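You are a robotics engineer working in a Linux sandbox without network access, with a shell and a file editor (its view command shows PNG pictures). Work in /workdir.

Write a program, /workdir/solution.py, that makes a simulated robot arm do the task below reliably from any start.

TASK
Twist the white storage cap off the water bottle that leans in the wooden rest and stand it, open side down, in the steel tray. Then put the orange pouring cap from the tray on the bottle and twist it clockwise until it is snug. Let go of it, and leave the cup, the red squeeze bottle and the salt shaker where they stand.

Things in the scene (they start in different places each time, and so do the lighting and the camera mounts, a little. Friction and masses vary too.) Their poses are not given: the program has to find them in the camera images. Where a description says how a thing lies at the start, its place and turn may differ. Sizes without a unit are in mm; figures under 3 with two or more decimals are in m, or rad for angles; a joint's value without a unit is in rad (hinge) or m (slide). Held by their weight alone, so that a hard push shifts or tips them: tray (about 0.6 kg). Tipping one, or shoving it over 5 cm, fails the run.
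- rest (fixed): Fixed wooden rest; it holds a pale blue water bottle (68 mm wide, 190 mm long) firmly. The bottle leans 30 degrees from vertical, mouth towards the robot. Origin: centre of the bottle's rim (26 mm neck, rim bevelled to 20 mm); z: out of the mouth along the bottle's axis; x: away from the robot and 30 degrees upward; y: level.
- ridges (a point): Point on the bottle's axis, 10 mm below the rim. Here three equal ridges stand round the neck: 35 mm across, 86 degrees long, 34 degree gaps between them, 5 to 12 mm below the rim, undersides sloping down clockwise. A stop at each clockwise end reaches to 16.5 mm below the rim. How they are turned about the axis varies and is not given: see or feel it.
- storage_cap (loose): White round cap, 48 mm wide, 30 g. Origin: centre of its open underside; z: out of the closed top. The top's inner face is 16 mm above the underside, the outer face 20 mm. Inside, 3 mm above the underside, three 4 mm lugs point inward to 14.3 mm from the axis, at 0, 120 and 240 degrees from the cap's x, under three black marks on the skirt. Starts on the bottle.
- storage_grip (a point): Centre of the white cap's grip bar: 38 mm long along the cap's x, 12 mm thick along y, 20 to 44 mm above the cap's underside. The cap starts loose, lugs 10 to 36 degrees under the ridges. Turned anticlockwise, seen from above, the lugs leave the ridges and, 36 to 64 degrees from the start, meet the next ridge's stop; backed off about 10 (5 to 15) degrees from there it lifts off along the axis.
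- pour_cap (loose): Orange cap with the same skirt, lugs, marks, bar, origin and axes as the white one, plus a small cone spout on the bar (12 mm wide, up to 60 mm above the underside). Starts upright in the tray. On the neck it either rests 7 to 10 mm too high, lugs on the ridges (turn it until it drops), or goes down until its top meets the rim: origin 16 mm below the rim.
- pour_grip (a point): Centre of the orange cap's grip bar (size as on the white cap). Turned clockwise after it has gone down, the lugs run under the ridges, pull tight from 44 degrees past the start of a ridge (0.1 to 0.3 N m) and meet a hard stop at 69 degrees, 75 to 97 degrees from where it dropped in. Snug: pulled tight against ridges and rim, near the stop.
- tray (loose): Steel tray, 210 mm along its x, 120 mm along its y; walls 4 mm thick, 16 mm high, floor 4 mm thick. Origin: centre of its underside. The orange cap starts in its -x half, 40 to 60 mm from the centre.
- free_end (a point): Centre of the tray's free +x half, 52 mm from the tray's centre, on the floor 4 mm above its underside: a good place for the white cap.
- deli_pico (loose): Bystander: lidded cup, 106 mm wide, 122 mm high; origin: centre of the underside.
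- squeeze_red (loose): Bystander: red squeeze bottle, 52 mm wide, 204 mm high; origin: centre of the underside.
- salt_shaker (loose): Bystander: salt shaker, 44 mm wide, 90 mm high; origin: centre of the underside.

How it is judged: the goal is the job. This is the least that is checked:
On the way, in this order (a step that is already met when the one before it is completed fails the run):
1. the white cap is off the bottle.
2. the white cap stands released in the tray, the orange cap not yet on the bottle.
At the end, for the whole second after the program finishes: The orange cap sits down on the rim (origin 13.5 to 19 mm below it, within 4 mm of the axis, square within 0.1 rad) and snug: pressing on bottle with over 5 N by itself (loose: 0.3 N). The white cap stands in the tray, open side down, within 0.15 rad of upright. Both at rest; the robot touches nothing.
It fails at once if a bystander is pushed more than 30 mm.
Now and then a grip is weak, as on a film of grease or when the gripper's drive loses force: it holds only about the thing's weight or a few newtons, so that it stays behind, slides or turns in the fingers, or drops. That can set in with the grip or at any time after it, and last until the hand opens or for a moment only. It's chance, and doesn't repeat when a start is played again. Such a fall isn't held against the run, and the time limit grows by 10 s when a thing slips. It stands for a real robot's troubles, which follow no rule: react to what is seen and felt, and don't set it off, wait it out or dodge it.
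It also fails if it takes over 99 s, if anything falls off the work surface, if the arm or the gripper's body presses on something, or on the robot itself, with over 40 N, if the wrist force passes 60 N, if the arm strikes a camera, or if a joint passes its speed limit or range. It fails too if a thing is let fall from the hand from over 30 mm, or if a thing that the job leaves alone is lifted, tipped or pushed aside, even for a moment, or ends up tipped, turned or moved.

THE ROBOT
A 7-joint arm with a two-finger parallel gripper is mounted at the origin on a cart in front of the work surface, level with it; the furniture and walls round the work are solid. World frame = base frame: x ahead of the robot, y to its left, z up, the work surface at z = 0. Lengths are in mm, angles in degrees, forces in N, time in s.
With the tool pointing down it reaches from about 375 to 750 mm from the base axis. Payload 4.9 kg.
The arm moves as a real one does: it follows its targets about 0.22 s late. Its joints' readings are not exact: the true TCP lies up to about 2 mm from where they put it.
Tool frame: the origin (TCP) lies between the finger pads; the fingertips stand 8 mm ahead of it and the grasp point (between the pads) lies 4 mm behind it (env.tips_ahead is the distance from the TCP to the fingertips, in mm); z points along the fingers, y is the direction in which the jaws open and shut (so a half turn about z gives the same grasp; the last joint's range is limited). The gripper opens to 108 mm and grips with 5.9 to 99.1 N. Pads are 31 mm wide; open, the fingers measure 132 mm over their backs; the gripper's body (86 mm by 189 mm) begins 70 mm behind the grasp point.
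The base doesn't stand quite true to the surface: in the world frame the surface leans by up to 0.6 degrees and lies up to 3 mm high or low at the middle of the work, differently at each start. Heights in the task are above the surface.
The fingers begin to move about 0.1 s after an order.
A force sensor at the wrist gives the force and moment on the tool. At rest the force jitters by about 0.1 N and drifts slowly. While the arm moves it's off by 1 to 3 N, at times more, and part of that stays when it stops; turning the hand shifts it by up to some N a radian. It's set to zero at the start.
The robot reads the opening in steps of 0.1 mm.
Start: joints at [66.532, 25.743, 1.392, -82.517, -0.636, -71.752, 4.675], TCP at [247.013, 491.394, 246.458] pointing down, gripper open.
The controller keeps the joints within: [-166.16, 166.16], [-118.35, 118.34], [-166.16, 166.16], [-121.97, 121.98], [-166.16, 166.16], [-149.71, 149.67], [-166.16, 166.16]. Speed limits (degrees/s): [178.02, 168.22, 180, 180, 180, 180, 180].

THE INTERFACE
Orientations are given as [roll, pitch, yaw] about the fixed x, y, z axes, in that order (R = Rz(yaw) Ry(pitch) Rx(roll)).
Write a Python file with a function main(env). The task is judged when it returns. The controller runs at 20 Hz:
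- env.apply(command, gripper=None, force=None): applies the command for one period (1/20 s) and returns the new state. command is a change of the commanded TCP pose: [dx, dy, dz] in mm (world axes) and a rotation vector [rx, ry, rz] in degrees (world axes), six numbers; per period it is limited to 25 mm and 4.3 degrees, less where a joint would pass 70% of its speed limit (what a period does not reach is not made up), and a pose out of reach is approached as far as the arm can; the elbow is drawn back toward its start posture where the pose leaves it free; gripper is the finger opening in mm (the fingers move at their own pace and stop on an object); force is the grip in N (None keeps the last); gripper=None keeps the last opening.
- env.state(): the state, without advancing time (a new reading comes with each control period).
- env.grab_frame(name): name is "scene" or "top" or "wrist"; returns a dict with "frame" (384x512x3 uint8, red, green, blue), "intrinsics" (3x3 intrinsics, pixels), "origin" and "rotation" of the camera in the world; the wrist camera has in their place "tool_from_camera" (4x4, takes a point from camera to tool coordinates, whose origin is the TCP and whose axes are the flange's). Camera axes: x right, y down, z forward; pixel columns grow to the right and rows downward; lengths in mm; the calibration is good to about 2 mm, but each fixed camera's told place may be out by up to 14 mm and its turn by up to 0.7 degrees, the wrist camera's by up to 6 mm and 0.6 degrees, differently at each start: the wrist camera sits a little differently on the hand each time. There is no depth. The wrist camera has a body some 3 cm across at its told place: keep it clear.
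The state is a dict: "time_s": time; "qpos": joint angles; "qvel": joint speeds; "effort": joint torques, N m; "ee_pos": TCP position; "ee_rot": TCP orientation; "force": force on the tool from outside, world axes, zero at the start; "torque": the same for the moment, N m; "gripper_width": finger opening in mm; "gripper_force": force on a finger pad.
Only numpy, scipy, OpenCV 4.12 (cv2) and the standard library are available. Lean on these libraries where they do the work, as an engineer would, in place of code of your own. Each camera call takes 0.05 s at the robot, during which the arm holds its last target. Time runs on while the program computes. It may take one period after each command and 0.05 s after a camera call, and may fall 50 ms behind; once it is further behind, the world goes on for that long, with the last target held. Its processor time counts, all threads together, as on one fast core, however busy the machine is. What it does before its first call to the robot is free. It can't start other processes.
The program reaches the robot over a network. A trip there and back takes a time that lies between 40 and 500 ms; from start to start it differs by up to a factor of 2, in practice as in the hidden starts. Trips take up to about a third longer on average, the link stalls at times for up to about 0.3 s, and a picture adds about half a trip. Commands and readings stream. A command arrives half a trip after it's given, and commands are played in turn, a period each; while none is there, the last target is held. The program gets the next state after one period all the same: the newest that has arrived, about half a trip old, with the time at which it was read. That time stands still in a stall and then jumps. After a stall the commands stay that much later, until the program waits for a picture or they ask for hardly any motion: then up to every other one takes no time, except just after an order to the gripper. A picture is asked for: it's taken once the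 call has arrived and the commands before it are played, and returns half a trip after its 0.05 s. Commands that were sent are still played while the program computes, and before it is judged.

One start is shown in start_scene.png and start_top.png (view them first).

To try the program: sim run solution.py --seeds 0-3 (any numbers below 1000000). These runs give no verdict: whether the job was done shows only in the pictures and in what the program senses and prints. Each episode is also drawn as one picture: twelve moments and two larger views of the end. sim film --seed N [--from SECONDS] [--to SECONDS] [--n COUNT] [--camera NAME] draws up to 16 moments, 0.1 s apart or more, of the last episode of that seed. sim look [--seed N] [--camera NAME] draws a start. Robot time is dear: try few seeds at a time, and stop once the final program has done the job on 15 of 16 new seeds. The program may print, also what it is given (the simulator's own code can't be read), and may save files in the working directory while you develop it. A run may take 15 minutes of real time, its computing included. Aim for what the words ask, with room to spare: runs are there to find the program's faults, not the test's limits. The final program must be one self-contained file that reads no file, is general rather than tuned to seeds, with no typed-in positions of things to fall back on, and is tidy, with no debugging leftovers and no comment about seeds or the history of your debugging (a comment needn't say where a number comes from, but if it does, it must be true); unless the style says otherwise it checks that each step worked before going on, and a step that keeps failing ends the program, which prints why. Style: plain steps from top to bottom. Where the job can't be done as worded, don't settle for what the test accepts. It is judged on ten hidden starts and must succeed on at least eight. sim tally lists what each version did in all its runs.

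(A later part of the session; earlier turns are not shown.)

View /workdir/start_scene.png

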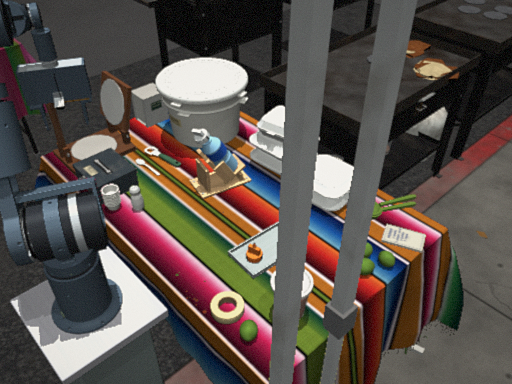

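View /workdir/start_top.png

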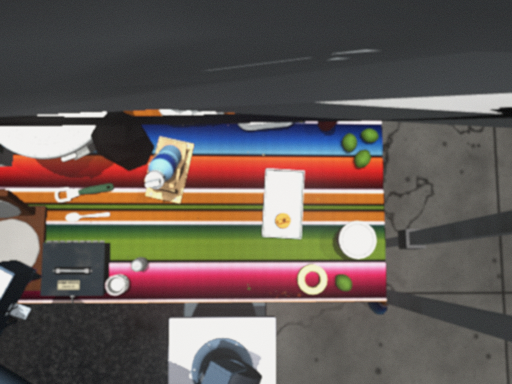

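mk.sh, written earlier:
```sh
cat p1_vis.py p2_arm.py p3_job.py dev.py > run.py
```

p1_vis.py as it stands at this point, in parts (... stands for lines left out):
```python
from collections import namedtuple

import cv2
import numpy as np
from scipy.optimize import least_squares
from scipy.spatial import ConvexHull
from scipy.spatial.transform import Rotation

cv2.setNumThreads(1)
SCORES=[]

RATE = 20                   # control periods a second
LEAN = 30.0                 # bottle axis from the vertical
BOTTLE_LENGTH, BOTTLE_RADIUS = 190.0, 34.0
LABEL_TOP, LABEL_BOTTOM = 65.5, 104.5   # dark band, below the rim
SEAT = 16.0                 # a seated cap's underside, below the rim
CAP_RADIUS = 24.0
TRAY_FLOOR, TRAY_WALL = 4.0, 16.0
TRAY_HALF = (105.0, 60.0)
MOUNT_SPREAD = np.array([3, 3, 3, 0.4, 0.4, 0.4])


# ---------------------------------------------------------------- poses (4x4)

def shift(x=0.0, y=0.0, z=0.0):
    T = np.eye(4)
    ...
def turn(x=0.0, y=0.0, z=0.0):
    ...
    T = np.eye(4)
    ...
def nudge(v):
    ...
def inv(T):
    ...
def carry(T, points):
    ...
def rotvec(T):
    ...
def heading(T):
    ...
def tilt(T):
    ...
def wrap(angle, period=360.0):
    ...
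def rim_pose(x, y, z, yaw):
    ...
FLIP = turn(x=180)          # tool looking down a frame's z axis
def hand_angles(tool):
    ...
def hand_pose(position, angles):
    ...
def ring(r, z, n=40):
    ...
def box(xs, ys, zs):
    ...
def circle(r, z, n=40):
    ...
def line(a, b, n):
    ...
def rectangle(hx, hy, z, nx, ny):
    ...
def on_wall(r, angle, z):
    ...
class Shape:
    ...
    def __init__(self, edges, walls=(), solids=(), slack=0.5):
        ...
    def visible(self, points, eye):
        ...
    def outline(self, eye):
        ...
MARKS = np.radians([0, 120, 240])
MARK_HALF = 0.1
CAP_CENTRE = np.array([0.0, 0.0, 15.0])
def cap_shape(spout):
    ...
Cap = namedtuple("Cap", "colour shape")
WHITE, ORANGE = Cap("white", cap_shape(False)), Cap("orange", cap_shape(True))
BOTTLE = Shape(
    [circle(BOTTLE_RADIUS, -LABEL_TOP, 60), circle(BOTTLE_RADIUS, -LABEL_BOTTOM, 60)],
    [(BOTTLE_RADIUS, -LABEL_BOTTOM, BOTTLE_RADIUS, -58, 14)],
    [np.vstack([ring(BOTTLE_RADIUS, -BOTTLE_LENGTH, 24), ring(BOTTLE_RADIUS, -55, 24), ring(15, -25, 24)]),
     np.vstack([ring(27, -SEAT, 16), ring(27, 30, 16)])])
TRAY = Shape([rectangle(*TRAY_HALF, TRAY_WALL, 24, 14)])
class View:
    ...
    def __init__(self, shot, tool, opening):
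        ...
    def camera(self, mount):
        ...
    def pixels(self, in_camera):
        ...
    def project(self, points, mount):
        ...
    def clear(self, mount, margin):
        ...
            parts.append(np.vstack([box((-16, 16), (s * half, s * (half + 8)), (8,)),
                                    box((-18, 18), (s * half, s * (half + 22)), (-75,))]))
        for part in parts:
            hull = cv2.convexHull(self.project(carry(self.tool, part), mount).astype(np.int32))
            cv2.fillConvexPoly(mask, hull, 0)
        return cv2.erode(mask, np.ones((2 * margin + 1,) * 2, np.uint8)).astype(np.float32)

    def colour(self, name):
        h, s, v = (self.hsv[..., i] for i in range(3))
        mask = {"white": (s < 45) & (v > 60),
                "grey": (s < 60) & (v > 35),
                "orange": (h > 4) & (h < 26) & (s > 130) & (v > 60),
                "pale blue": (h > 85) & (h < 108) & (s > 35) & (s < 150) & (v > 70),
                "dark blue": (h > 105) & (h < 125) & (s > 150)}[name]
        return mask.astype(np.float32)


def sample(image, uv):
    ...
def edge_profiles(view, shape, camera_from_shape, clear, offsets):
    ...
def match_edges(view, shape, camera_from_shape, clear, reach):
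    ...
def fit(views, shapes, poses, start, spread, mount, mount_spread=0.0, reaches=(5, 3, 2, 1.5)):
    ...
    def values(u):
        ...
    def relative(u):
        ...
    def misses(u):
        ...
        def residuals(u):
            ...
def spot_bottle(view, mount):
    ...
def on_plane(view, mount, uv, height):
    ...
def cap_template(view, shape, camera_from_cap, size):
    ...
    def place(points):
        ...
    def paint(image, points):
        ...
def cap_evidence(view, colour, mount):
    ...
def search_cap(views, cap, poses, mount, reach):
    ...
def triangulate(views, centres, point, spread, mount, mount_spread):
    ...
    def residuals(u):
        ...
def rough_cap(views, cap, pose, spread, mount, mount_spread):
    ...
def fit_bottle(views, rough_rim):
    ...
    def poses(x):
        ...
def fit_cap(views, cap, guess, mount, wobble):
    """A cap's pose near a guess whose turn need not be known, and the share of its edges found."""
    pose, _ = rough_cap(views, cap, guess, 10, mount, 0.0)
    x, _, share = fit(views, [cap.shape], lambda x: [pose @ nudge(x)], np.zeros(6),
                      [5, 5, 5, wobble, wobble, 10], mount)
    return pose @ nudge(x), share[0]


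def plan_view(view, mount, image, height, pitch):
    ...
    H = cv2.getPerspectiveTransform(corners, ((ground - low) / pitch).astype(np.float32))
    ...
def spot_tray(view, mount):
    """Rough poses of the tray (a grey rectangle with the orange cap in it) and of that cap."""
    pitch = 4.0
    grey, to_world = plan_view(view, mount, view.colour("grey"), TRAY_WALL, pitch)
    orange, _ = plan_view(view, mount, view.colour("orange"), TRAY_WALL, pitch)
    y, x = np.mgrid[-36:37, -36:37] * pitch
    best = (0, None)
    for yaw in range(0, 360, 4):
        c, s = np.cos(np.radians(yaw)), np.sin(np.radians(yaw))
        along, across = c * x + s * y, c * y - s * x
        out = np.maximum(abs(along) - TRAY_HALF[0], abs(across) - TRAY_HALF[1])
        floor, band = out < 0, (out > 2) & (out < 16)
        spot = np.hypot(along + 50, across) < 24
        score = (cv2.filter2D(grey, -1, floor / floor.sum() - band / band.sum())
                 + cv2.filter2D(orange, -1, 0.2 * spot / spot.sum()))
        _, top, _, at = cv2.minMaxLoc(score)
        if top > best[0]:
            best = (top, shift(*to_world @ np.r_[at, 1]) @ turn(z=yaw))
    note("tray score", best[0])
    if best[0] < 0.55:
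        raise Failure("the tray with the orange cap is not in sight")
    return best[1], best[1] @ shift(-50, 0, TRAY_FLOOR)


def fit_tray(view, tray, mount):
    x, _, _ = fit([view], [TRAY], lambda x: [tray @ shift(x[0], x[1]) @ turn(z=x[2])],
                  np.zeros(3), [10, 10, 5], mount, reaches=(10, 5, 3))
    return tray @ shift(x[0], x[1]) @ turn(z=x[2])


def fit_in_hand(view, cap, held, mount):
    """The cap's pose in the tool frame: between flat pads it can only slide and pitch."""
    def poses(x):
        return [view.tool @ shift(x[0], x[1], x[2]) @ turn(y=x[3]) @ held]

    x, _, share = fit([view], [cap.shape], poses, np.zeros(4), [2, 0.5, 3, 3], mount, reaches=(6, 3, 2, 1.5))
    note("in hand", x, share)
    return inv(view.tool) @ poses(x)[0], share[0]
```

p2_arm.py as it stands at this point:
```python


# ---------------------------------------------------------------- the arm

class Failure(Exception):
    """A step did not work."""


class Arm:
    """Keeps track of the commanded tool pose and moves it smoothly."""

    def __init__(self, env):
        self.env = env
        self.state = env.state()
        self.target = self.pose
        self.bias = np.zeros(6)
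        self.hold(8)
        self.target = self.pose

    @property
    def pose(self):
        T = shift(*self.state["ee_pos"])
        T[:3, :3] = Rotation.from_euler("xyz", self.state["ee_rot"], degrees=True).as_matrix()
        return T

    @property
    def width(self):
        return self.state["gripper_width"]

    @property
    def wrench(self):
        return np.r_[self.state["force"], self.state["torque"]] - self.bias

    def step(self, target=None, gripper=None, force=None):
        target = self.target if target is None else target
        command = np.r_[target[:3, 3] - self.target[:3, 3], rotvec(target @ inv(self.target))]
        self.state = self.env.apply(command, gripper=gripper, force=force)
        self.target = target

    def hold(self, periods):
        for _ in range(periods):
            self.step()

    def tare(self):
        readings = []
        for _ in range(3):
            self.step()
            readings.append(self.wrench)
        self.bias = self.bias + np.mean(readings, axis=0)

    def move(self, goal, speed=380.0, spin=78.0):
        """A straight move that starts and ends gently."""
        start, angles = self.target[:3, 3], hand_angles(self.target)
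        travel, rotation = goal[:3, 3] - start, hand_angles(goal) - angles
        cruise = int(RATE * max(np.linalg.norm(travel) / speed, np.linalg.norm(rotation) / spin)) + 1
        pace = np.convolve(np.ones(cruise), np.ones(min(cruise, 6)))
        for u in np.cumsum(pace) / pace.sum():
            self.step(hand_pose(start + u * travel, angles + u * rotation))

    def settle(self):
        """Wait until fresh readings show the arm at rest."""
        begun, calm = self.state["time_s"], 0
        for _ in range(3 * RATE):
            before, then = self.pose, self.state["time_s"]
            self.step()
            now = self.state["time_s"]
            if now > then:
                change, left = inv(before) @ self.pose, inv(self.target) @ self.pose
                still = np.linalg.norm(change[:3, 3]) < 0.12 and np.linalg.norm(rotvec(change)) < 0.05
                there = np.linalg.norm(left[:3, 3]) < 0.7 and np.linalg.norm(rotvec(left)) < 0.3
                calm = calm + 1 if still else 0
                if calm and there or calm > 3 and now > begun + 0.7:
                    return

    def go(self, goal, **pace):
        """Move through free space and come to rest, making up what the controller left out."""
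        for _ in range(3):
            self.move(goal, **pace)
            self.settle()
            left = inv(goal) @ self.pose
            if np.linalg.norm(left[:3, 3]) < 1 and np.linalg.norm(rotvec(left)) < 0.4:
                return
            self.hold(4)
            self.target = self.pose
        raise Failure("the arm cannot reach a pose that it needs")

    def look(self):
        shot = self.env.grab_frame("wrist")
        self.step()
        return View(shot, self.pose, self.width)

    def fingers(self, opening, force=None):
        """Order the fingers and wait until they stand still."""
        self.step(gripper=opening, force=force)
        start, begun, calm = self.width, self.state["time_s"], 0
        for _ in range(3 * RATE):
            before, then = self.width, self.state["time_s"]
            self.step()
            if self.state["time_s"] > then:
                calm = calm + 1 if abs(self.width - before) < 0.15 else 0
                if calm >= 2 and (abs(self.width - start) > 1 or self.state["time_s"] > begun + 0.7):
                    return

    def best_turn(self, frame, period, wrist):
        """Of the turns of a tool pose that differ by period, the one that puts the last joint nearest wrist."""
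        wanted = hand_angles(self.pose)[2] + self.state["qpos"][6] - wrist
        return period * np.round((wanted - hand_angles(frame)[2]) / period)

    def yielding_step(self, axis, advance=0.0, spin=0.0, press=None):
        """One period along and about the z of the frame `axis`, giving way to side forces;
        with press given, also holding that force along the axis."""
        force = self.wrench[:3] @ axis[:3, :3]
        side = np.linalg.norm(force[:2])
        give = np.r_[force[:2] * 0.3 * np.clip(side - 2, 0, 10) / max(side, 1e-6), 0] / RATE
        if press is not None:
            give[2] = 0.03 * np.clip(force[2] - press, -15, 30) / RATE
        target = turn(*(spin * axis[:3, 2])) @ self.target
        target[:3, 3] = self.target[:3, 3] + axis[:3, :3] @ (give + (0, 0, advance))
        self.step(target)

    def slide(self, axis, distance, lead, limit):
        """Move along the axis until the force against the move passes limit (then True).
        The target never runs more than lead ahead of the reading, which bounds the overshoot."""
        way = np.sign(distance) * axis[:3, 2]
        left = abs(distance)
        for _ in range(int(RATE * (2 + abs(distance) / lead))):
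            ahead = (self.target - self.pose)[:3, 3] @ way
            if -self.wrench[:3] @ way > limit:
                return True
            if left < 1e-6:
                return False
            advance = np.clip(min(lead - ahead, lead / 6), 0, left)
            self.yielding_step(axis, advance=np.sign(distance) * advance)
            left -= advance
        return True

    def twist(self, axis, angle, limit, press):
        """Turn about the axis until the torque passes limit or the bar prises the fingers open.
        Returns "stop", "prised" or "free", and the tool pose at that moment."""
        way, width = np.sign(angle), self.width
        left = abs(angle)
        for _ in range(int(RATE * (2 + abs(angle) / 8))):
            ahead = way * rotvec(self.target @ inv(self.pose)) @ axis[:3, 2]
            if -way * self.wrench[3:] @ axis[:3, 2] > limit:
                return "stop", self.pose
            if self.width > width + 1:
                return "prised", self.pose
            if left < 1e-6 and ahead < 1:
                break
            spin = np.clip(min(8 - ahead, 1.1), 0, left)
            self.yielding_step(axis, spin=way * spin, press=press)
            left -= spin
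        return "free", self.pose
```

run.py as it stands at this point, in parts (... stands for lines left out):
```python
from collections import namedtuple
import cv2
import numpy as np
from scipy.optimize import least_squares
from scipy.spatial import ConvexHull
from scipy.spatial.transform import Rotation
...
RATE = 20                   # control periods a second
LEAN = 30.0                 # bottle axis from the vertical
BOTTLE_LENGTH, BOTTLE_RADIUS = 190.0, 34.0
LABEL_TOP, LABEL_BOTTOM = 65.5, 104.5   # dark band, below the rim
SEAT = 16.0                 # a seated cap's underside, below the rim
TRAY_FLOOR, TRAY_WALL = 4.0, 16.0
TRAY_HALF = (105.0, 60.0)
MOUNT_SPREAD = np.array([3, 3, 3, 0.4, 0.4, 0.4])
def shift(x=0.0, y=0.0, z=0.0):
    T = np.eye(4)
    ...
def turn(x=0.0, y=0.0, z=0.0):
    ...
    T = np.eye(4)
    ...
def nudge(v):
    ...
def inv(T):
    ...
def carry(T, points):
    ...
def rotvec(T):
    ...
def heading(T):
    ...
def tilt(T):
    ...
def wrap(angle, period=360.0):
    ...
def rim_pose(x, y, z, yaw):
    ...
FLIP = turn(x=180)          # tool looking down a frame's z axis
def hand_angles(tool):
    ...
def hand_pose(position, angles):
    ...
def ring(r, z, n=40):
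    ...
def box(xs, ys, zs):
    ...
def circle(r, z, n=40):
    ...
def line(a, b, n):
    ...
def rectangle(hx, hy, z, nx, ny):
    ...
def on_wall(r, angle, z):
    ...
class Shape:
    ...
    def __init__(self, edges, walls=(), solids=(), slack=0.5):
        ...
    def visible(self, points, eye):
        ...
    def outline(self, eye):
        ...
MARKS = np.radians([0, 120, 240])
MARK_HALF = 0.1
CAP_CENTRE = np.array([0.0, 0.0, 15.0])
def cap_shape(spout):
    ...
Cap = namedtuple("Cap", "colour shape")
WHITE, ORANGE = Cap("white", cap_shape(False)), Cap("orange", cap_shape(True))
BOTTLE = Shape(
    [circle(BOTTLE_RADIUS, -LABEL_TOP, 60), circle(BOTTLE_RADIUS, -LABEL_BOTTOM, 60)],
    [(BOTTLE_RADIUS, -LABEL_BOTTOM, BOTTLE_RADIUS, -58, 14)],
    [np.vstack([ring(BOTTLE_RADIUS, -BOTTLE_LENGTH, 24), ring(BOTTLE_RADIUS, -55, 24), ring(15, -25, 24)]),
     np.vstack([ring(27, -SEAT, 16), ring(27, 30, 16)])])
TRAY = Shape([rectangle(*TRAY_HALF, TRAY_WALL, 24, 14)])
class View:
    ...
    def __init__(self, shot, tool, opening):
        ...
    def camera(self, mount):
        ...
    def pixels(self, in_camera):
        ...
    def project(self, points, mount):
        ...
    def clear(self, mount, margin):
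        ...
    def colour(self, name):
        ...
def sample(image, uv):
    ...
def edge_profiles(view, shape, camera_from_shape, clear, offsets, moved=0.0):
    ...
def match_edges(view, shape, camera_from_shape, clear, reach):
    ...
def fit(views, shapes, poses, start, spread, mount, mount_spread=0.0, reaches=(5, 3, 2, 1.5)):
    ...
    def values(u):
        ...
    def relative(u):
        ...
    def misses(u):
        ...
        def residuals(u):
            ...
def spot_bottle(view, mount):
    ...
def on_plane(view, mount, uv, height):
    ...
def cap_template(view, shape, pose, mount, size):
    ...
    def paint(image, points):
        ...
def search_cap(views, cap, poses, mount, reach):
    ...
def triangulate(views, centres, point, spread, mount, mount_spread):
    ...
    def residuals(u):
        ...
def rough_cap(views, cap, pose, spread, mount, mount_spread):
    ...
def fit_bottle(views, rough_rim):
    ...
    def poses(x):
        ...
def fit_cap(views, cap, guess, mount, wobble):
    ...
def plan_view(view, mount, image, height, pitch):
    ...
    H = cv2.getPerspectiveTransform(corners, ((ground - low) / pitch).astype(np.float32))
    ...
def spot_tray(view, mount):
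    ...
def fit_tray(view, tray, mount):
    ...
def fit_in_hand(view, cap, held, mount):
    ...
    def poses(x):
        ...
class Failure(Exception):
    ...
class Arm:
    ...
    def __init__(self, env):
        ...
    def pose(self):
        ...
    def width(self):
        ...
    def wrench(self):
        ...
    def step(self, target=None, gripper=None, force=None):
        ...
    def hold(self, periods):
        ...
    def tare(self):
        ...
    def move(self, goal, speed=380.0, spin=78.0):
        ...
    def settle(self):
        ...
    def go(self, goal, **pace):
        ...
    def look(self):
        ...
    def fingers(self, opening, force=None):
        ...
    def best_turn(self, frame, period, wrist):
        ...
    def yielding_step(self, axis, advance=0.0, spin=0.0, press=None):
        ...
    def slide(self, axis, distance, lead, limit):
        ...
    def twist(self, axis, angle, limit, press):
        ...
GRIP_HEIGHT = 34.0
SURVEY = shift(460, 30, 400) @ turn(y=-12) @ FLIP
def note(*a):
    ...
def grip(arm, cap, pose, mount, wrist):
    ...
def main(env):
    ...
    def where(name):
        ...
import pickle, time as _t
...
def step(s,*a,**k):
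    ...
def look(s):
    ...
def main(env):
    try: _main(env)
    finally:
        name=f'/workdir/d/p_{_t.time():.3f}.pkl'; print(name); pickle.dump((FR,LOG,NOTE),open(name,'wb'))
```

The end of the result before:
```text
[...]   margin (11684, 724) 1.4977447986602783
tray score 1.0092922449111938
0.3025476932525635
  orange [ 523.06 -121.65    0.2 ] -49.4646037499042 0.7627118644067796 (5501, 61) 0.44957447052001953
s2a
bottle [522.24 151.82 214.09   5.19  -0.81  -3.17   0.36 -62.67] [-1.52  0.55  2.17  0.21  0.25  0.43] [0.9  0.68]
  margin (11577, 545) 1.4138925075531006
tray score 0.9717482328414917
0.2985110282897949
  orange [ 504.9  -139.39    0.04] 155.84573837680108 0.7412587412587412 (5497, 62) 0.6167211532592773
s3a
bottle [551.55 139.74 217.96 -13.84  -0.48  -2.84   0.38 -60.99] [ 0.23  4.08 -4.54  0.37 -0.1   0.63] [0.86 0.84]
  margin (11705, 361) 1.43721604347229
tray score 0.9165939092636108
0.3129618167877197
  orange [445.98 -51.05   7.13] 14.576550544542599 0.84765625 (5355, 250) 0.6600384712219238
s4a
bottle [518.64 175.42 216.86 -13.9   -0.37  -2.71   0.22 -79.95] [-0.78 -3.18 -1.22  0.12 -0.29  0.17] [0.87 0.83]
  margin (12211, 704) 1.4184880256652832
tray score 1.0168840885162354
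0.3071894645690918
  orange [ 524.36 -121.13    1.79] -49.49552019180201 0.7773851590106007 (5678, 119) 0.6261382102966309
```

```bash
cd /workdir; python3 - <<'E'
s=open('p1_vis.py').read()
a=s.index("def fit_in_hand")
s=s[:a]+'''def fit_in_hand(view, cap, held, mount):
    """A held cap's pose in the tool frame (between flat pads it can only slide and pitch), and
    the share of its edges found. The marks tell which end of the bar is which."""
    seen, _ = search_cap([view], cap, [view.tool @ held, view.tool @ held @ turn(z=180)], mount, 6)
    note("flip", SCORES[-1])

    def poses(x):
        return [view.tool @ shift(*x[:3]) @ turn(y=x[3]) @ inv(view.tool) @ seen]

    x, _, share = fit([view], [cap.shape], poses, np.zeros(4), [2, 0.5, 3, 3], mount, reaches=(8, 4, 2, 1.5))
    note("in hand", x, share)
    return inv(view.tool) @ seen, inv(view.tool) @ poses(x)[0], share[0]


def spot_strays(view, before, cap, mount):
    """Places on the work surface where something of the cap's colour has appeared, best first."""
    pitch = 3.0
    changed = np.abs(view.tone - before.tone).max(2) > 0.07
    found = view.colour(cap.colour) * changed * view.clear(mount, 2)
    plan, to_world = plan_view(view, mount, found, CAP_CENTRE[2], pitch)
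    radius = np.hypot(*np.mgrid[-14:15, -14:15]) * pitch
    disc, band = radius < CAP_RADIUS - 2, (radius > CAP_RADIUS + 6) & (radius < CAP_RADIUS + 18)
    score = cv2.filter2D(plan, -1, disc / disc.sum() - band / band.sum())
    places = []
    for _ in range(3):
        _, top, _, at = cv2.minMaxLoc(score)
        if top > 0.2:
            places.append(shift(*to_world @ np.r_[at, 1], TRAY_FLOOR / 2))
        cv2.circle(score, at, 12, 0, -1)
    return places
'''
s=s.replace('''    return pose @ nudge(x), share[0]
''','''    return pose @ nudge(x), share[0]
''')
open('p1_vis.py','w').write(s)

s=open('p2_arm.py').read()
s=s.replace('''    """A step did not work."""
''','''    """The job cannot go on."""


class Slip(Exception):
    """A try went wrong and is worth repeating; place is where the cap should be, if known."""

    def __init__(self, what, place=None):
        super().__init__(what)
        self.place = place
''')
s=s.replace('''        self.bias = np.zeros(6)
''','''        self.bias = np.zeros(6)
        self.holding = False
        self.views = []             # pictures taken since the hand last held something
''')
s=s.replace('''        self.target = target

''','''        self.target = target
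        if self.holding and self.width < BAR_THICKNESS - 4:
            self.holding = False
            raise Slip("the cap has left the fingers")

''',1)
a=s.index("    def move(");b=s.index("    def settle")
s=s[:a]+'''    def move(self, *goals, speed=380.0, spin=80.0):
        """Straight moves through the goals, with a gentle start and end and rounded corners."""
        knots = np.array([np.r_[T[:3, 3], hand_angles(T)] for T in (self.target, *goals)])
        steps = []
        for leg in np.diff(knots, axis=0):
            periods = int(RATE * max(np.linalg.norm(leg[:3]) / speed, np.linalg.norm(leg[3:]) / spin)) + 1
            steps += [leg / periods] * periods
        for point in knots[0] + np.cumsum(convolve(steps, np.full((6, 1), 1 / 6)), axis=0):
            self.step(hand_pose(point[:3], point[3:]))

'''+s[b:]
s=s.replace('''    def go(self, goal, **pace):''','''    def go(self, *goals, **pace):''').replace('''            self.move(goal, **pace)
            self.settle()
            left = inv(goal) @ self.pose
''','''            self.move(*goals, **pace)
            self.settle()
            goals = goals[-1:]
            left = inv(goals[0]) @ self.pose
''')
s=s.replace('''        return View(shot, self.pose, self.width)
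''','''        self.views.append(View(shot, self.pose, self.width))
        return self.views[-1]
''')
a=s.index("    def best_turn");b=s.index("    def yielding_step")
s=s[:a]+s[b:]
s=s.replace('''    def twist(self, axis, angle, limit, press):
        """Turn about the axis until the torque passes limit or the bar prises the fingers open.
        Returns "stop", "prised" or "free", and the tool pose at that moment."""''','''    def twist(self, axis, angle, lead, limit, press):
        """Turn about the axis until the torque against the turn passes limit (then True).
        As in slide, lead bounds the overshoot."""''')
s=s.replace("abs(angle) / 8)","abs(angle) / lead)")
s=s.replace('''                return "stop", self.pose
            if self.width > width + 1:
                return "prised", self.pose
            if left < 1e-6 and ahead < 1:
                break
            spin = np.clip(min(8 - ahead, 1.1), 0, left)
''','''                return True
            if self.width > width + 1.2:
                raise Slip("the bar is prising the fingers open", axis @ shift(z=-SEAT))
            if left < 1e-6:
                break
            spin = np.clip(min(lead - ahead, lead / 7), 0, left)
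''').replace('''        return "free", self.pose
''','''        return False

    def untwist(self, axis, tool, angle):
        """Turn the target to angle past the given tool pose, and let the arm catch up."""
        spin = rotvec(tool @ inv(self.target)) @ axis[:3, 2] + angle
        for _ in range(6):
            self.yielding_step(axis, spin=spin / 6, press=0)
        for _ in range(2 * RATE):
            if abs(rotvec(self.target @ inv(self.pose)) @ axis[:3, 2]) < 2.5:
                break
            self.yielding_step(axis, press=0)
''')
open('p2_arm.py','w').write(s)
s=open('p1_vis.py').read()
s=s.replace("from scipy.spatial import","from scipy.signal import convolve\nfrom scipy.spatial import").replace("CAP_RADIUS = 24.0\n","CAP_RADIUS, BAR_THICKNESS = 24.0, 12.0\n")
s=s.replace("from collections import namedtuple\n","from collections import namedtuple\nfrom types import SimpleNamespace\n")
open('p1_vis.py','w').write(s)
E
cat > p3_job.py <<'E'


# ---------------------------------------------------------------- the job

TRIES = 4
SURVEY = shift(460, 30, 400) @ turn(y=-12) @ FLIP   # overlooks the work area
GRIP_HEIGHT = 34.0          # TCP above the cap's underside: fingertips 6 mm clear of its top
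OPEN = 40.0
LIGHT, FIRM = 10.0, 35.0    # a light grip lets the bar slide before a push can grow large
BACK_OFF = 10.0             # from a ridge's stop to the middle of the gap
FULL_TURN = 86.0            # from the middle of the gap to the hard stop
MATCHED = 0.5               # share of a cap's edges that must be found
UP = np.eye(4)


def note(*a):
    print(*[np.round(x, 2) if not isinstance(x, (str, bool)) else x for x in a])


def nearest_turn(pose, held, period, spin):
    """Of a cap pose's turns by period, the one that the hand holds with its spin nearest the given one."""
    return pose @ turn(z=period * np.round((spin - hand_angles(pose @ inv(held))[2]) / period))


def on_neck(scene, pose):
    x, y, z = (inv(scene.rim) @ pose)[:3, 3]
    return np.hypot(x, y) < 20 and abs(z + SEAT) < 25


def height_on_neck(scene, pose):
    return (inv(scene.rim) @ pose)[2, 3] + SEAT


def turn_on_neck(scene, pose):
    """How far the lugs have been turned clockwise from the middle of the gaps."""
    return wrap(scene.gap - heading(inv(scene.rim) @ pose) - 45, 120) + 45


def stands_in_tray(scene, pose):
    x, y, z = (inv(scene.tray) @ pose)[:3, 3]
    return (abs(x) < TRAY_HALF[0] - CAP_RADIUS and abs(y) < TRAY_HALF[1] - CAP_RADIUS
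            and abs(z - TRAY_FLOOR) < 9 and tilt(pose) < 5)


def side_view(rim):
    """A tool pose from which the camera sees the length of the bottle and the side of its cap."""
    return rim @ turn(y=LEAN) @ shift(-15, 0, 80) @ turn(y=-5) @ FLIP


def beside_neck(scene, pose, tool):
    """The tool pose moved sideways from over the neck towards pose, clear of the bottle."""
    way = (pose - scene.rim)[:3, 3] * (1, 1, 0)
    return shift(*(90 * way / np.linalg.norm(way))) @ tool


def survey(arm):
    """Find the bottle, its white cap and the tray, and calibrate the wrist camera on the way."""
    mount = np.zeros(6)
    arm.go(shift(z=SURVEY[2, 3] - arm.target[2, 3]) @ arm.target, SURVEY)
    overview = arm.look()
    score, rough = spot_bottle(overview, mount)
    note("score", score)
    if score < 2.5:
        raise Failure("the bottle with its white cap is not in sight")
    rim = rim_pose(*rough)
    arm.go(side_view(rim))
    arm.look()
    for spin in (-40, 70):
        arm.go(rim @ shift(z=65) @ turn(z=spin - rough[3]) @ FLIP)
        arm.look()
    arm.step(gripper=OPEN)
    rim, white, mount = fit_bottle(arm.views, rough)
    tray = fit_tray(overview, spot_tray(overview, mount), mount)
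    note("tray", tray[:3, 3], heading(tray), arm.state["time_s"])
    return SimpleNamespace(overview=overview, mount=mount, rim=rim, tray=tray, gap=None), white


def inspect(arm, scene, cap, guess, count):
    """The cap's pose from count close views round a guess; None if it is not there."""
    spin = np.clip(hand_angles(arm.target)[2], -90, 90)
    if on_neck(scene, guess):
        above = scene.rim @ shift(z=85) @ FLIP
        places = [hand_pose(above[:3, 3], np.r_[hand_angles(above)[:2], spin]), side_view(scene.rim)]
    else:
        above = hand_pose(guess[:3, 3] + (0, 0, 85), (0, 0, spin))
        places = [above, shift(z=30) @ above @ shift(-20, 80 * np.sign(above[1, 1] * (above - scene.rim)[1, 3]))]
    centre = carry(guess, CAP_CENTRE)
    views = [view for view in arm.views if view.shows_near(centre, scene.mount)][-1:]
    for tool in places:
        arm.go(tool)
        views.append(arm.look())
        if len(views) >= count:
            break
    pose, share = fit_cap(views, cap, guess, scene.mount, 3)
    note("inspect", cap.colour, len(views), pose[:3, 3], tilt(pose), heading(pose), share, arm.state["time_s"])
    return pose if share > MATCHED else None


def find_cap(arm, scene, cap, guess, count=2):
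    """The cap's pose: where it should be, or else wherever it has turned up."""
    pose = None if guess is None else inspect(arm, scene, cap, guess, count)
    if pose is not None:
        return pose
    arm.go(shift(z=max(300 - arm.target[2, 3], 0)) @ arm.target, SURVEY)
    view = arm.look()
    guesses = [scene.rim @ shift(z=-SEAT)] + spot_strays(view, scene.overview, cap, scene.mount)
    fits = [fit_cap([view], cap, guess, scene.mount, 3) for guess in guesses]
    note("strays", *[np.r_[p[:3, 3], s] for p, s in fits])
    guess, share = max(fits, key=lambda found: found[1])
    if share > MATCHED:
        arm.move(hand_pose(np.r_[guess[:2, 3], 320], (0, 0, 0)))
        pose = inspect(arm, scene, cap, guess, 2)
    if pose is None:
        raise Failure(f"the {cap.colour} cap is neither on the bottle nor upright on the work surface")
    return pose


def grip(arm, pose, spin):
    """Take a cap by its bar. Returns its pose in the tool frame."""
    square = FLIP @ shift(z=-GRIP_HEIGHT)
    tool = nearest_turn(pose, square, 180, spin) @ inv(square)
    arm.move(tool @ shift(z=-45))
    arm.go(tool, speed=110)
    arm.tare()
    arm.views = []
    arm.fingers(0, FIRM)
    note("gripped", arm.state["time_s"], arm.width, arm.state["gripper_force"], arm.wrench, arm.state["qpos"])
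    if abs(arm.width - BAR_THICKNESS) > 1.5:
        raise Slip("the fingers did not close on the bar", pose)
    arm.holding = True
    return inv(tool) @ pose


def let_go(arm):
    arm.holding = False
    arm.views = []
    arm.fingers(OPEN, LIGHT)
    arm.move(arm.target @ shift(z=-40), speed=200)


def centre_on_neck(arm, scene, held):
    """A loose cap hangs off the axis; bring it onto it, or the lugs meet the ridges unevenly."""
    x, y, _ = (inv(scene.rim) @ arm.target @ held)[:3, 3]
    arm.move(scene.rim @ shift(-x, -y) @ inv(scene.rim) @ arm.target, speed=20)


def where(arm, scene, held, name):
    rim = scene.rim
    c = inv(rim) @ arm.pose @ held
    note(name, arm.state["time_s"], c[:3, 3], heading(c), arm.wrench[:3] @ rim[:3, :3], arm.wrench[3:] @ rim[:3, 2], arm.width, arm.state["gripper_force"], arm.state["qpos"][6])


def lift_off_neck(arm, scene, pose):
    arm.step(force=LIGHT)
    if arm.slide(scene.rim, 5, 2.5, 8) or arm.slide(scene.rim, 9, 8, 8):
        raise Slip("the cap does not lift off the neck", pose)
    arm.step(force=FIRM)
    arm.move(shift(*(26 * scene.rim[:3, 2])) @ arm.target, speed=130)


def twist_off(arm, scene, pose):
    """Turn the white cap back to the stop, learn from that where the gaps are, and lift it off."""
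    held = grip(arm, pose, 15)
    if height_on_neck(scene, pose) < 4:
        centre_on_neck(arm, scene, held)
        if not arm.twist(scene.rim, 80, 8, 0.25, 0):
            raise Slip("the white cap met no stop", pose)
        where(arm, scene, held, "stop")
        give = 1.5      # the arm's twist at that torque
        scene.gap = heading(inv(scene.rim) @ arm.pose @ held) - give - BACK_OFF
        arm.untwist(scene.rim, arm.pose, -give - BACK_OFF)
    lift_off_neck(arm, scene, pose)
    where(arm, scene, held, "lifted")


def pick_up(arm, scene, cap, pose):
    """Lift a cap that stands on a level floor, and see that it came along squarely."""
    held = grip(arm, pose, 45)
    arm.move(shift(z=22) @ arm.target, speed=120)
    held, seen, share = fit_in_hand(arm.look(), cap, held, scene.mount)
    if has_slid(held, seen) or share < MATCHED:
        set_down(arm, shift(z=-22) @ arm.target)
        raise Slip("the cap slid in the fingers", pose)
    return held


def has_slid(held, seen):
    x, _, z = (seen - held)[:3, 3]
    return abs(x) > 2.5 or abs(z) > 5 or tilt(inv(held) @ seen) > 5


def set_down(arm, tool):
    """Lower the held cap until it meets the floor, which is expected at the given tool pose."""
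    arm.step(force=LIGHT)
    arm.go(shift(z=10) @ tool, speed=150)
    arm.tare()
    hit = arm.slide(UP, -20, 2.5, 3)
    note("touch", hit, arm.state["time_s"], (arm.pose - tool)[:3, 3], arm.wrench)
    arm.step(shift(z=(arm.pose - arm.target)[2, 3]) @ arm.target)


def stand_white_in_tray(arm, scene, pose):
    free_end = scene.tray @ shift(52, 0, TRAY_FLOOR)
    # At this spin the hand's long side runs beside the bottle rather than towards it.
    down = hand_pose(free_end[:3, 3] + (0, 0, GRIP_HEIGHT), (0, 0, 90))
    for _ in range(TRIES):
        try:
            if on_neck(scene, pose):
                twist_off(arm, scene, pose)
                first = beside_neck(scene, free_end, arm.target)
            else:
                pick_up(arm, scene, WHITE, pose)
                first = shift(z=50) @ arm.target
            arm.move(first, shift(z=70) @ down, shift(z=35) @ down)
            set_down(arm, down)
            place = free_end
        except Slip as slip:
            print(f"White cap, {arm.state['time_s']:.1f} s: {slip}.")
            place = slip.place
        let_go(arm)
        pose = find_cap(arm, scene, WHITE, place, count=1 if place is free_end else 2)
        if stands_in_tray(scene, pose):
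            return
    raise Failure("the white cap could not be stood in the tray")


def put_on_neck(arm, scene, held, start=None):
    """Bring the held orange cap over the neck, lugs over the gaps, and lower it onto the rim."""
    seat = nearest_turn(scene.rim @ shift(z=-SEAT) @ turn(z=scene.gap), held, 120, 80)
    over = seat @ shift(z=40) @ inv(held)
    if start is not None:
        rising = hand_pose(arm.target[:3, 3] + (0, 0, 60), hand_angles(arm.target))
        arm.move(rising, beside_neck(scene, start, over), over)
    else:
        arm.move(over)
    _, seen, share = fit_in_hand(arm.look(), ORANGE, held, scene.mount)
    slid = has_slid(held, seen) and share > MATCHED
    if slid:
        held = seen
    arm.step(force=LIGHT)
    arm.go(seat @ shift(z=19) @ inv(held), speed=120)
    arm.tare()
    if not arm.slide(scene.rim, -16, 4.5, 5):
        arm.slide(scene.rim, -8, 1.3, 4)
    where(arm, scene, held, "seat")
    if height_on_neck(scene, arm.pose @ held) > 5.5:
        raise Slip("the orange cap did not go down to the rim", seat)
    if slid:
        raise Slip("the orange cap has slid in the fingers", seat)
    return held


def tighten(arm, scene, held):
    """Turn the seated orange cap clockwise until the hard stop is felt where it belongs."""
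    arm.step(force=FIRM)
    begun = turn_on_neck(scene, arm.pose @ held)
    quick = max(FULL_TURN - 20 - begun, 0)
    stopped = arm.twist(scene.rim, -quick, 13, 0.6, 3) or arm.twist(scene.rim, -45, 8, 0.6, 3)
    turned = turn_on_neck(scene, arm.pose @ held)
    where(arm, scene, held, "tight"); note("turned", turned, stopped)
    arm.untwist(scene.rim, arm.pose, 1.5)
    if not stopped or turned < FULL_TURN - 9:
        raise Slip(f"no hard stop where it belongs, turned {turned:.0f} degrees", scene.rim @ shift(z=-SEAT))


def fit_orange_on_bottle(arm, scene):
    pose = find_cap(arm, scene, ORANGE, scene.tray @ shift(-50, 0, TRAY_FLOOR))
    for _ in range(TRIES):
        try:
            if not on_neck(scene, pose):
                held = put_on_neck(arm, scene, pick_up(arm, scene, ORANGE, pose), pose)
            elif height_on_neck(scene, pose) > 4:
                held = grip(arm, pose, 60)
                lift_off_neck(arm, scene, pose)
                held = put_on_neck(arm, scene, held)
            else:
                held = grip(arm, pose, 90 - turn_on_neck(scene, pose))
                centre_on_neck(arm, scene, held)
            tighten(arm, scene, held)
            place, stop_felt = scene.rim @ shift(z=-SEAT), True
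        except Slip as slip:
            print(f"Orange cap, {arm.state['time_s']:.1f} s: {slip}.")
            place, stop_felt = slip.place, False
        let_go(arm)
        pose = find_cap(arm, scene, ORANGE, place)
        note("final", (inv(scene.rim) @ pose)[:3, 3], tilt(inv(scene.rim) @ pose), turn_on_neck(scene, pose))
        if (stop_felt and on_neck(scene, pose) and height_on_neck(scene, pose) < 4
                and turn_on_neck(scene, pose) > FULL_TURN - 10):
            return
    raise Failure("the orange cap could not be made snug on the bottle")


def main(env):
    arm = Arm(env)
    try:
        scene, white = survey(arm)
        stand_white_in_tray(arm, scene, white)
        fit_orange_on_bottle(arm, scene)
        print("Done: the white cap stands in the tray and the orange cap is snug on the bottle.")
    except Failure as failure:
        print(f"Stopped: {failure}.")
E
python3 - <<'E'
s=open('/workdir/p1_vis.py').read()
s=s.replace('''    return best[1], best[1] @ shift(-50, 0, TRAY_FLOOR)''','''    return best[1]''').replace('"""Rough poses of the tray (a grey rectangle with the orange cap in it) and of that cap."""','"""Rough pose of the tray: a grey rectangle with the orange cap in its -x half."""')
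s=s.replace('''    def colour(self, name):''','''    def shows_near(self, point, mount):
        """Whether the point is close to the camera and well inside the picture."""
        in_camera = carry(inv(self.camera(mount)), point)
        return in_camera[2] < 350 and sample(self.clear(mount, 20), self.pixels(in_camera)[None])[0] > 0.5

    def colour(self, name):''')
open('/workdir/p1_vis.py','w').write(s)
E
cat > go.sh <<'E'
# usage: go.sh seeds
sh mk.sh; sim run run.py --seeds $1 > d/out.txt 2>&1
python3 - <<'P'
import re,os
seed=None
for l in open('d/out.txt'):
    m=re.match(r'seed (\d+):',l)
    if m: seed=m[1]
    if l.strip().startswith('/workdir/d/p_'): os.replace(l.strip(),f'd/r{seed}.pkl')
    elif 'drawn' not in l: print(l,end='')
P
cat d/out.txt >> d/all.txt
E
sh go.sh 0,1,3,4
```

```text
seed 0: ran (61.4 s, 5.27 s of it while the program computed)
  peaks (forces smoothed over 0.04 s; joint_speed as a share of its limit): {'wrist_N': 21.17, 'joint_speed': 0.69}
  printed:
    score 4.0
    bottle [532.16 175.57 221.47 -16.53   0.06  -1.23  -0.05 -10.13] [-2.35 -3.42 -0.54 -0.04  0.18  0.8 ] [0.82 0.81]
    tray score 0.9
    tray [ 527.08 -198.42    0.  ] -13.27 10.44
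    gripped 17.12 11.86 35.0 [-0.77 -0.2   1.12 -0.08  0.09 -0.06] [  55.77   21.02  -23.74 -108.26  -25.74  -35.76   80.35]
    stop 21.32 [  0.4    0.06 -15.77] 54.53 [-0.56  1.55 -0.69] -0.36 11.86 35.03 21.16
    lifted 24.06 [ 0.26  0.19 -2.43] 43.03 [-0.74  0.96 -1.08] -0.0 11.86 35.0 30.13
    touch True 31.06 [-0.07  0.    4.67] [-0.48  0.72  5.74  0.2   0.19 -0.  ]
    inspect white 1 [ 578.08 -211.03    6.28] 1.03 89.93 0.86 33.8
    inspect orange 2 [ 487.6  -186.66    7.23] 0.55 -26.43 0.73 36.17
    gripped 41.06 11.86 34.99 [-0.12  0.15  0.62 -0.01  0.03 -0.  ] [ -9.13  40.25 -11.86 -97.74  11.99 -42.99  -0.6 ]
    flip [1321.97 1252.3 ]
    in hand [ 0.87  0.34 -0.69 -1.57] [0.65]
    flip [1449.46 1383.75]
    in hand [ 0.04  0.4   0.53 -0.44] [0.78]
    seat 49.06 [ -0.1   -0.01 -17.45] 43.03 [-1.06 -0.41  6.53] -0.01 11.98 10.0 31.32
    tight 53.41 [ -0.08   0.22 -17.56] -45.03 [ 0.22 -1.41  6.24] 0.77 11.86 35.12 107.71
    turned 88.06 True
    inspect orange 2 [539.98 173.15 206.59] 29.61 -63.53 0.68 59.09
    final [ -0.34  -0.1  -16.98] 0.42 86.1
    Done: the white cap stands in the tray and the orange cap is snug on the bottle.
seed 1: stopped at 59.89 s: the force at the wrist passed 60 N (59.89 s, 4.23 s of it while the program computed)
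  peaks (forces smoothed over 0.04 s; joint_speed as a share of its limit): {'wrist_N': 93.37, 'joint_speed': 0.55}
  printed:
    score 3.46
    bottle [530.21 199.72 216.23  17.84  -0.11  -2.22  -0.73 -32.83] [ 3.18 -2.03 -1.09  0.12  0.08  0.56] [0.88 0.83]
    tray score 0.9
    tray [527.64 -81.6    0.  ] -1.82 11.06
    gripped 16.3 11.86 35.0 [-0.69  0.07  0.49  0.02  0.03  0.01] [  42.71   14.88  -17.56 -112.45   -0.25  -23.52   42.1 ]
    stop 19.88 [  0.49   0.15 -15.49] 18.31 [ 1.22  0.13 -0.89] -0.37 11.86 35.02 -2.53
    lifted 22.48 [-0.11 -0.1   3.54] 6.81 [ 0.82 -0.27 -0.66] 0.01 11.98 10.92 6.66
    touch True 29.08 [ 0.06  0.   -5.08] [ 0.55 -0.18  3.13 -0.08 -0.01  0.01]
    inspect white 1 [564.91 -84.09   1.36] 0.33 89.31 0.82 31.69
    inspect orange 2 [470.93 -81.73   4.15] 0.17 -43.35 0.8 33.62
    gripped 38.49 11.86 34.98 [-0.1  -0.12  1.31 -0.04  0.07  0.  ] [   5.48   38.29  -15.51 -104.23   15.27  -39.57   24.65]
    flip [1427.73 1456.19]
    in hand [ 0.73 -0.17 -2.43 -0.67] [0.85]
    flip [1358.98 1417.58]
    in hand [ 0.37  0.22 -1.59 -0.46] [0.78]
    seat 45.3 [  0.42  -0.02 -10.8 ] -113.19 [-0.84  0.3  13.09] 0.01 11.98 10.01 -49.72
    tight 48.44 [  0.28   0.14 -12.08] 175.26 [-0.82  0.76  0.32] 0.65 11.86 35.05 9.58
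    turned 71.56 True
    Orange cap, 49.1 s: no hard stop where it belongs, turned 72 degrees.
    inspect orange 2 [515.69 197.82 203.82] 31.33 24.66 0.32 54.15
    strays [499.92 223.21 213.23   0.23] [505.71 323.    16.71   0.29] [512.7  257.9    4.25   0.53]
seed 3: ran (57.19 s, 3.49 s of it while the program computed)
  peaks (forces smoothed over 0.04 s; joint_speed as a share of its limit): {'wrist_N': 24.68, 'joint_speed': 0.61}
  printed:
    score 3.79
    bottle [522.25 151.76 215.49   5.05  -0.76  -3.35   0.49 -62.44] [-1.04 -0.06  1.06  0.05  0.15  0.57] [0.88 0.76]
    tray score 0.96
    tray [ 555.45 -126.34    0.  ] 17.98 10.56
    gripped 16.02 11.86 35.0 [-0.02 -0.11  0.05 -0.    0.02  0.01] [  51.05   15.3   -26.56 -116.07  -11.62  -21.83   94.13]
    stop 19.57 [  0.06   0.18 -15.23] -10.57 [ 1.12  0.88 -0.87] -0.5 11.86 35.04 49.07
    lifted 22.06 [-0.44 -0.15  2.65] -22.05 [ 0.17  0.41 -1.43] 0.0 11.86 35.0 58.3
    touch True 27.56 [0.05 0.03 1.56] [-1.47  0.8   5.39  0.16  0.23 -0.01]
    inspect white 1 [ 605.57 -110.56    2.99] 0.96 89.95 0.82 30.04
    inspect orange 2 [ 504.67 -139.02    2.52] 0.94 -17.26 0.69 32.24
    gripped 36.9 11.86 34.97 [-0.37  0.03  1.25  0.05  0.03  0.  ] [ -2.79  40.5  -12.15 -98.47  11.56 -41.3   -3.45]
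    flip [1305.09 1236.23]
    in hand [ 1.03  0.05 -1.46 -0.59] [0.67]
    flip [1270.38 1220.85]
    in hand [ 1.63 -0.09 -1.62 -1.28] [0.62]
    seat 45.62 [  0.25   0.01 -16.94] 97.95 [-0.94  0.24  6.19] 0.0 11.98 10.0 -60.07
    tight 49.48 [ -0.1    0.32 -17.05] 10.3 [-1.15  0.19  8.45] 0.62 11.86 35.06 6.68
    turned 87.63 True
    inspect orange 2 [530.62 152.97 200.51] 30.18 18.16 0.83 55.03
    final [ -0.41   0.48 -17.19] 0.63 86.54
    Done: the white cap stands in the tray and the orange cap is snug on the bottle.
seed 4: ran (73.47 s, 3.97 s of it while the program computed)
  peaks (forces smoothed over 0.04 s; joint_speed as a share of its limit): {'wrist_N': 19.79, 'joint_speed': 0.54}
  printed:
    score 3.85
    bottle [551.13 139.91 219.36 -13.69  -0.45  -2.51   0.66 -61.52] [-0.75  2.99 -6.19  0.12  0.03  0.65] [0.81 0.81]
    tray score 0.93
    tray [483.58 -68.94   0.  ] -5.09 11.12
    gripped 15.71 11.86 35.0 [ 0.13 -0.12  0.03 -0.01 -0.02 -0.  ] [  41.25   16.83  -12.69 -112.64  -32.6   -32.31  -50.01]
    stop 19.46 [  0.55   0.3  -15.49] -9.3 [ 1.47  1.54 -0.64] -0.33 11.86 35.02 -101.98
    lifted 22.16 [ 0.07 -0.19  2.64] -20.79 [ 0.35  0.41 -0.92] 0.01 11.86 34.99 -94.24
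    touch True 26.25 [ 0.09 -0.02  5.74] [-0.26  0.55  5.2   0.17  0.2   0.01]
    inspect white 1 [535.97 -75.68   3.42] 2.05 -91.05 0.87 29.36
    inspect orange 2 [445.65 -50.6    8.49] 0.48 14.18 0.84 31.27
    gripped 35.74 11.86 34.99 [-0.17 -0.04  1.13 -0.03  0.03 -0.01] [   8.92   35.16  -14.99 -109.46   15.08  -37.05  -29.7 ]
    flip [1199.18 1200.32]
    in hand [ 0.24  0.13 -0.83 -0.13] [0.82]
    flip [1231.62 1275.63]
    in hand [ 0.19  0.18  1.04 -0.92] [0.84]
    seat 41.58 [ 0.32 -0.01 -9.84] -140.81 [-0.78 -1.29 10.21] 0.01 11.98 10.0 21.99
    Orange cap, 41.6 s: the orange cap did not go down to the rim.
    inspect orange 2 [554.3  141.47 209.44] 37.78 27.1 0.81 46.79
    final [-2.69  2.27 -9.93] 7.4 64.46
    gripped 50.62 11.86 34.75 [-1.08  0.11  2.21 -0.14 -0.15 -0.08] [  56.73   19.82  -26.55 -117.73  -47.65  -26.     53.21]
    flip [1183.86 1158.18]
    in hand [ 0.16  0.18 -1.22  1.05] [0.82]
    seat 59.8 [  0.27   0.09 -15.25] 99.2 [-0.2  -0.12  4.3 ] 0.0 11.98 9.98 -34.7
    tight 65.04 [  0.29   0.7  -15.46] 10.96 [ 2.7   1.44 -1.86] 0.78 11.86 35.13 39.73
    turned 88.24 True
    inspect orange 2 [559.3  138.53 205.05] 29.28 1.74 0.88 71.27
    final [ -0.13   0.6  -16.53] 1.22 85.66
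    Done: the white cap stands in the tray and the orange cap is snug on the bottle.
4 run
```

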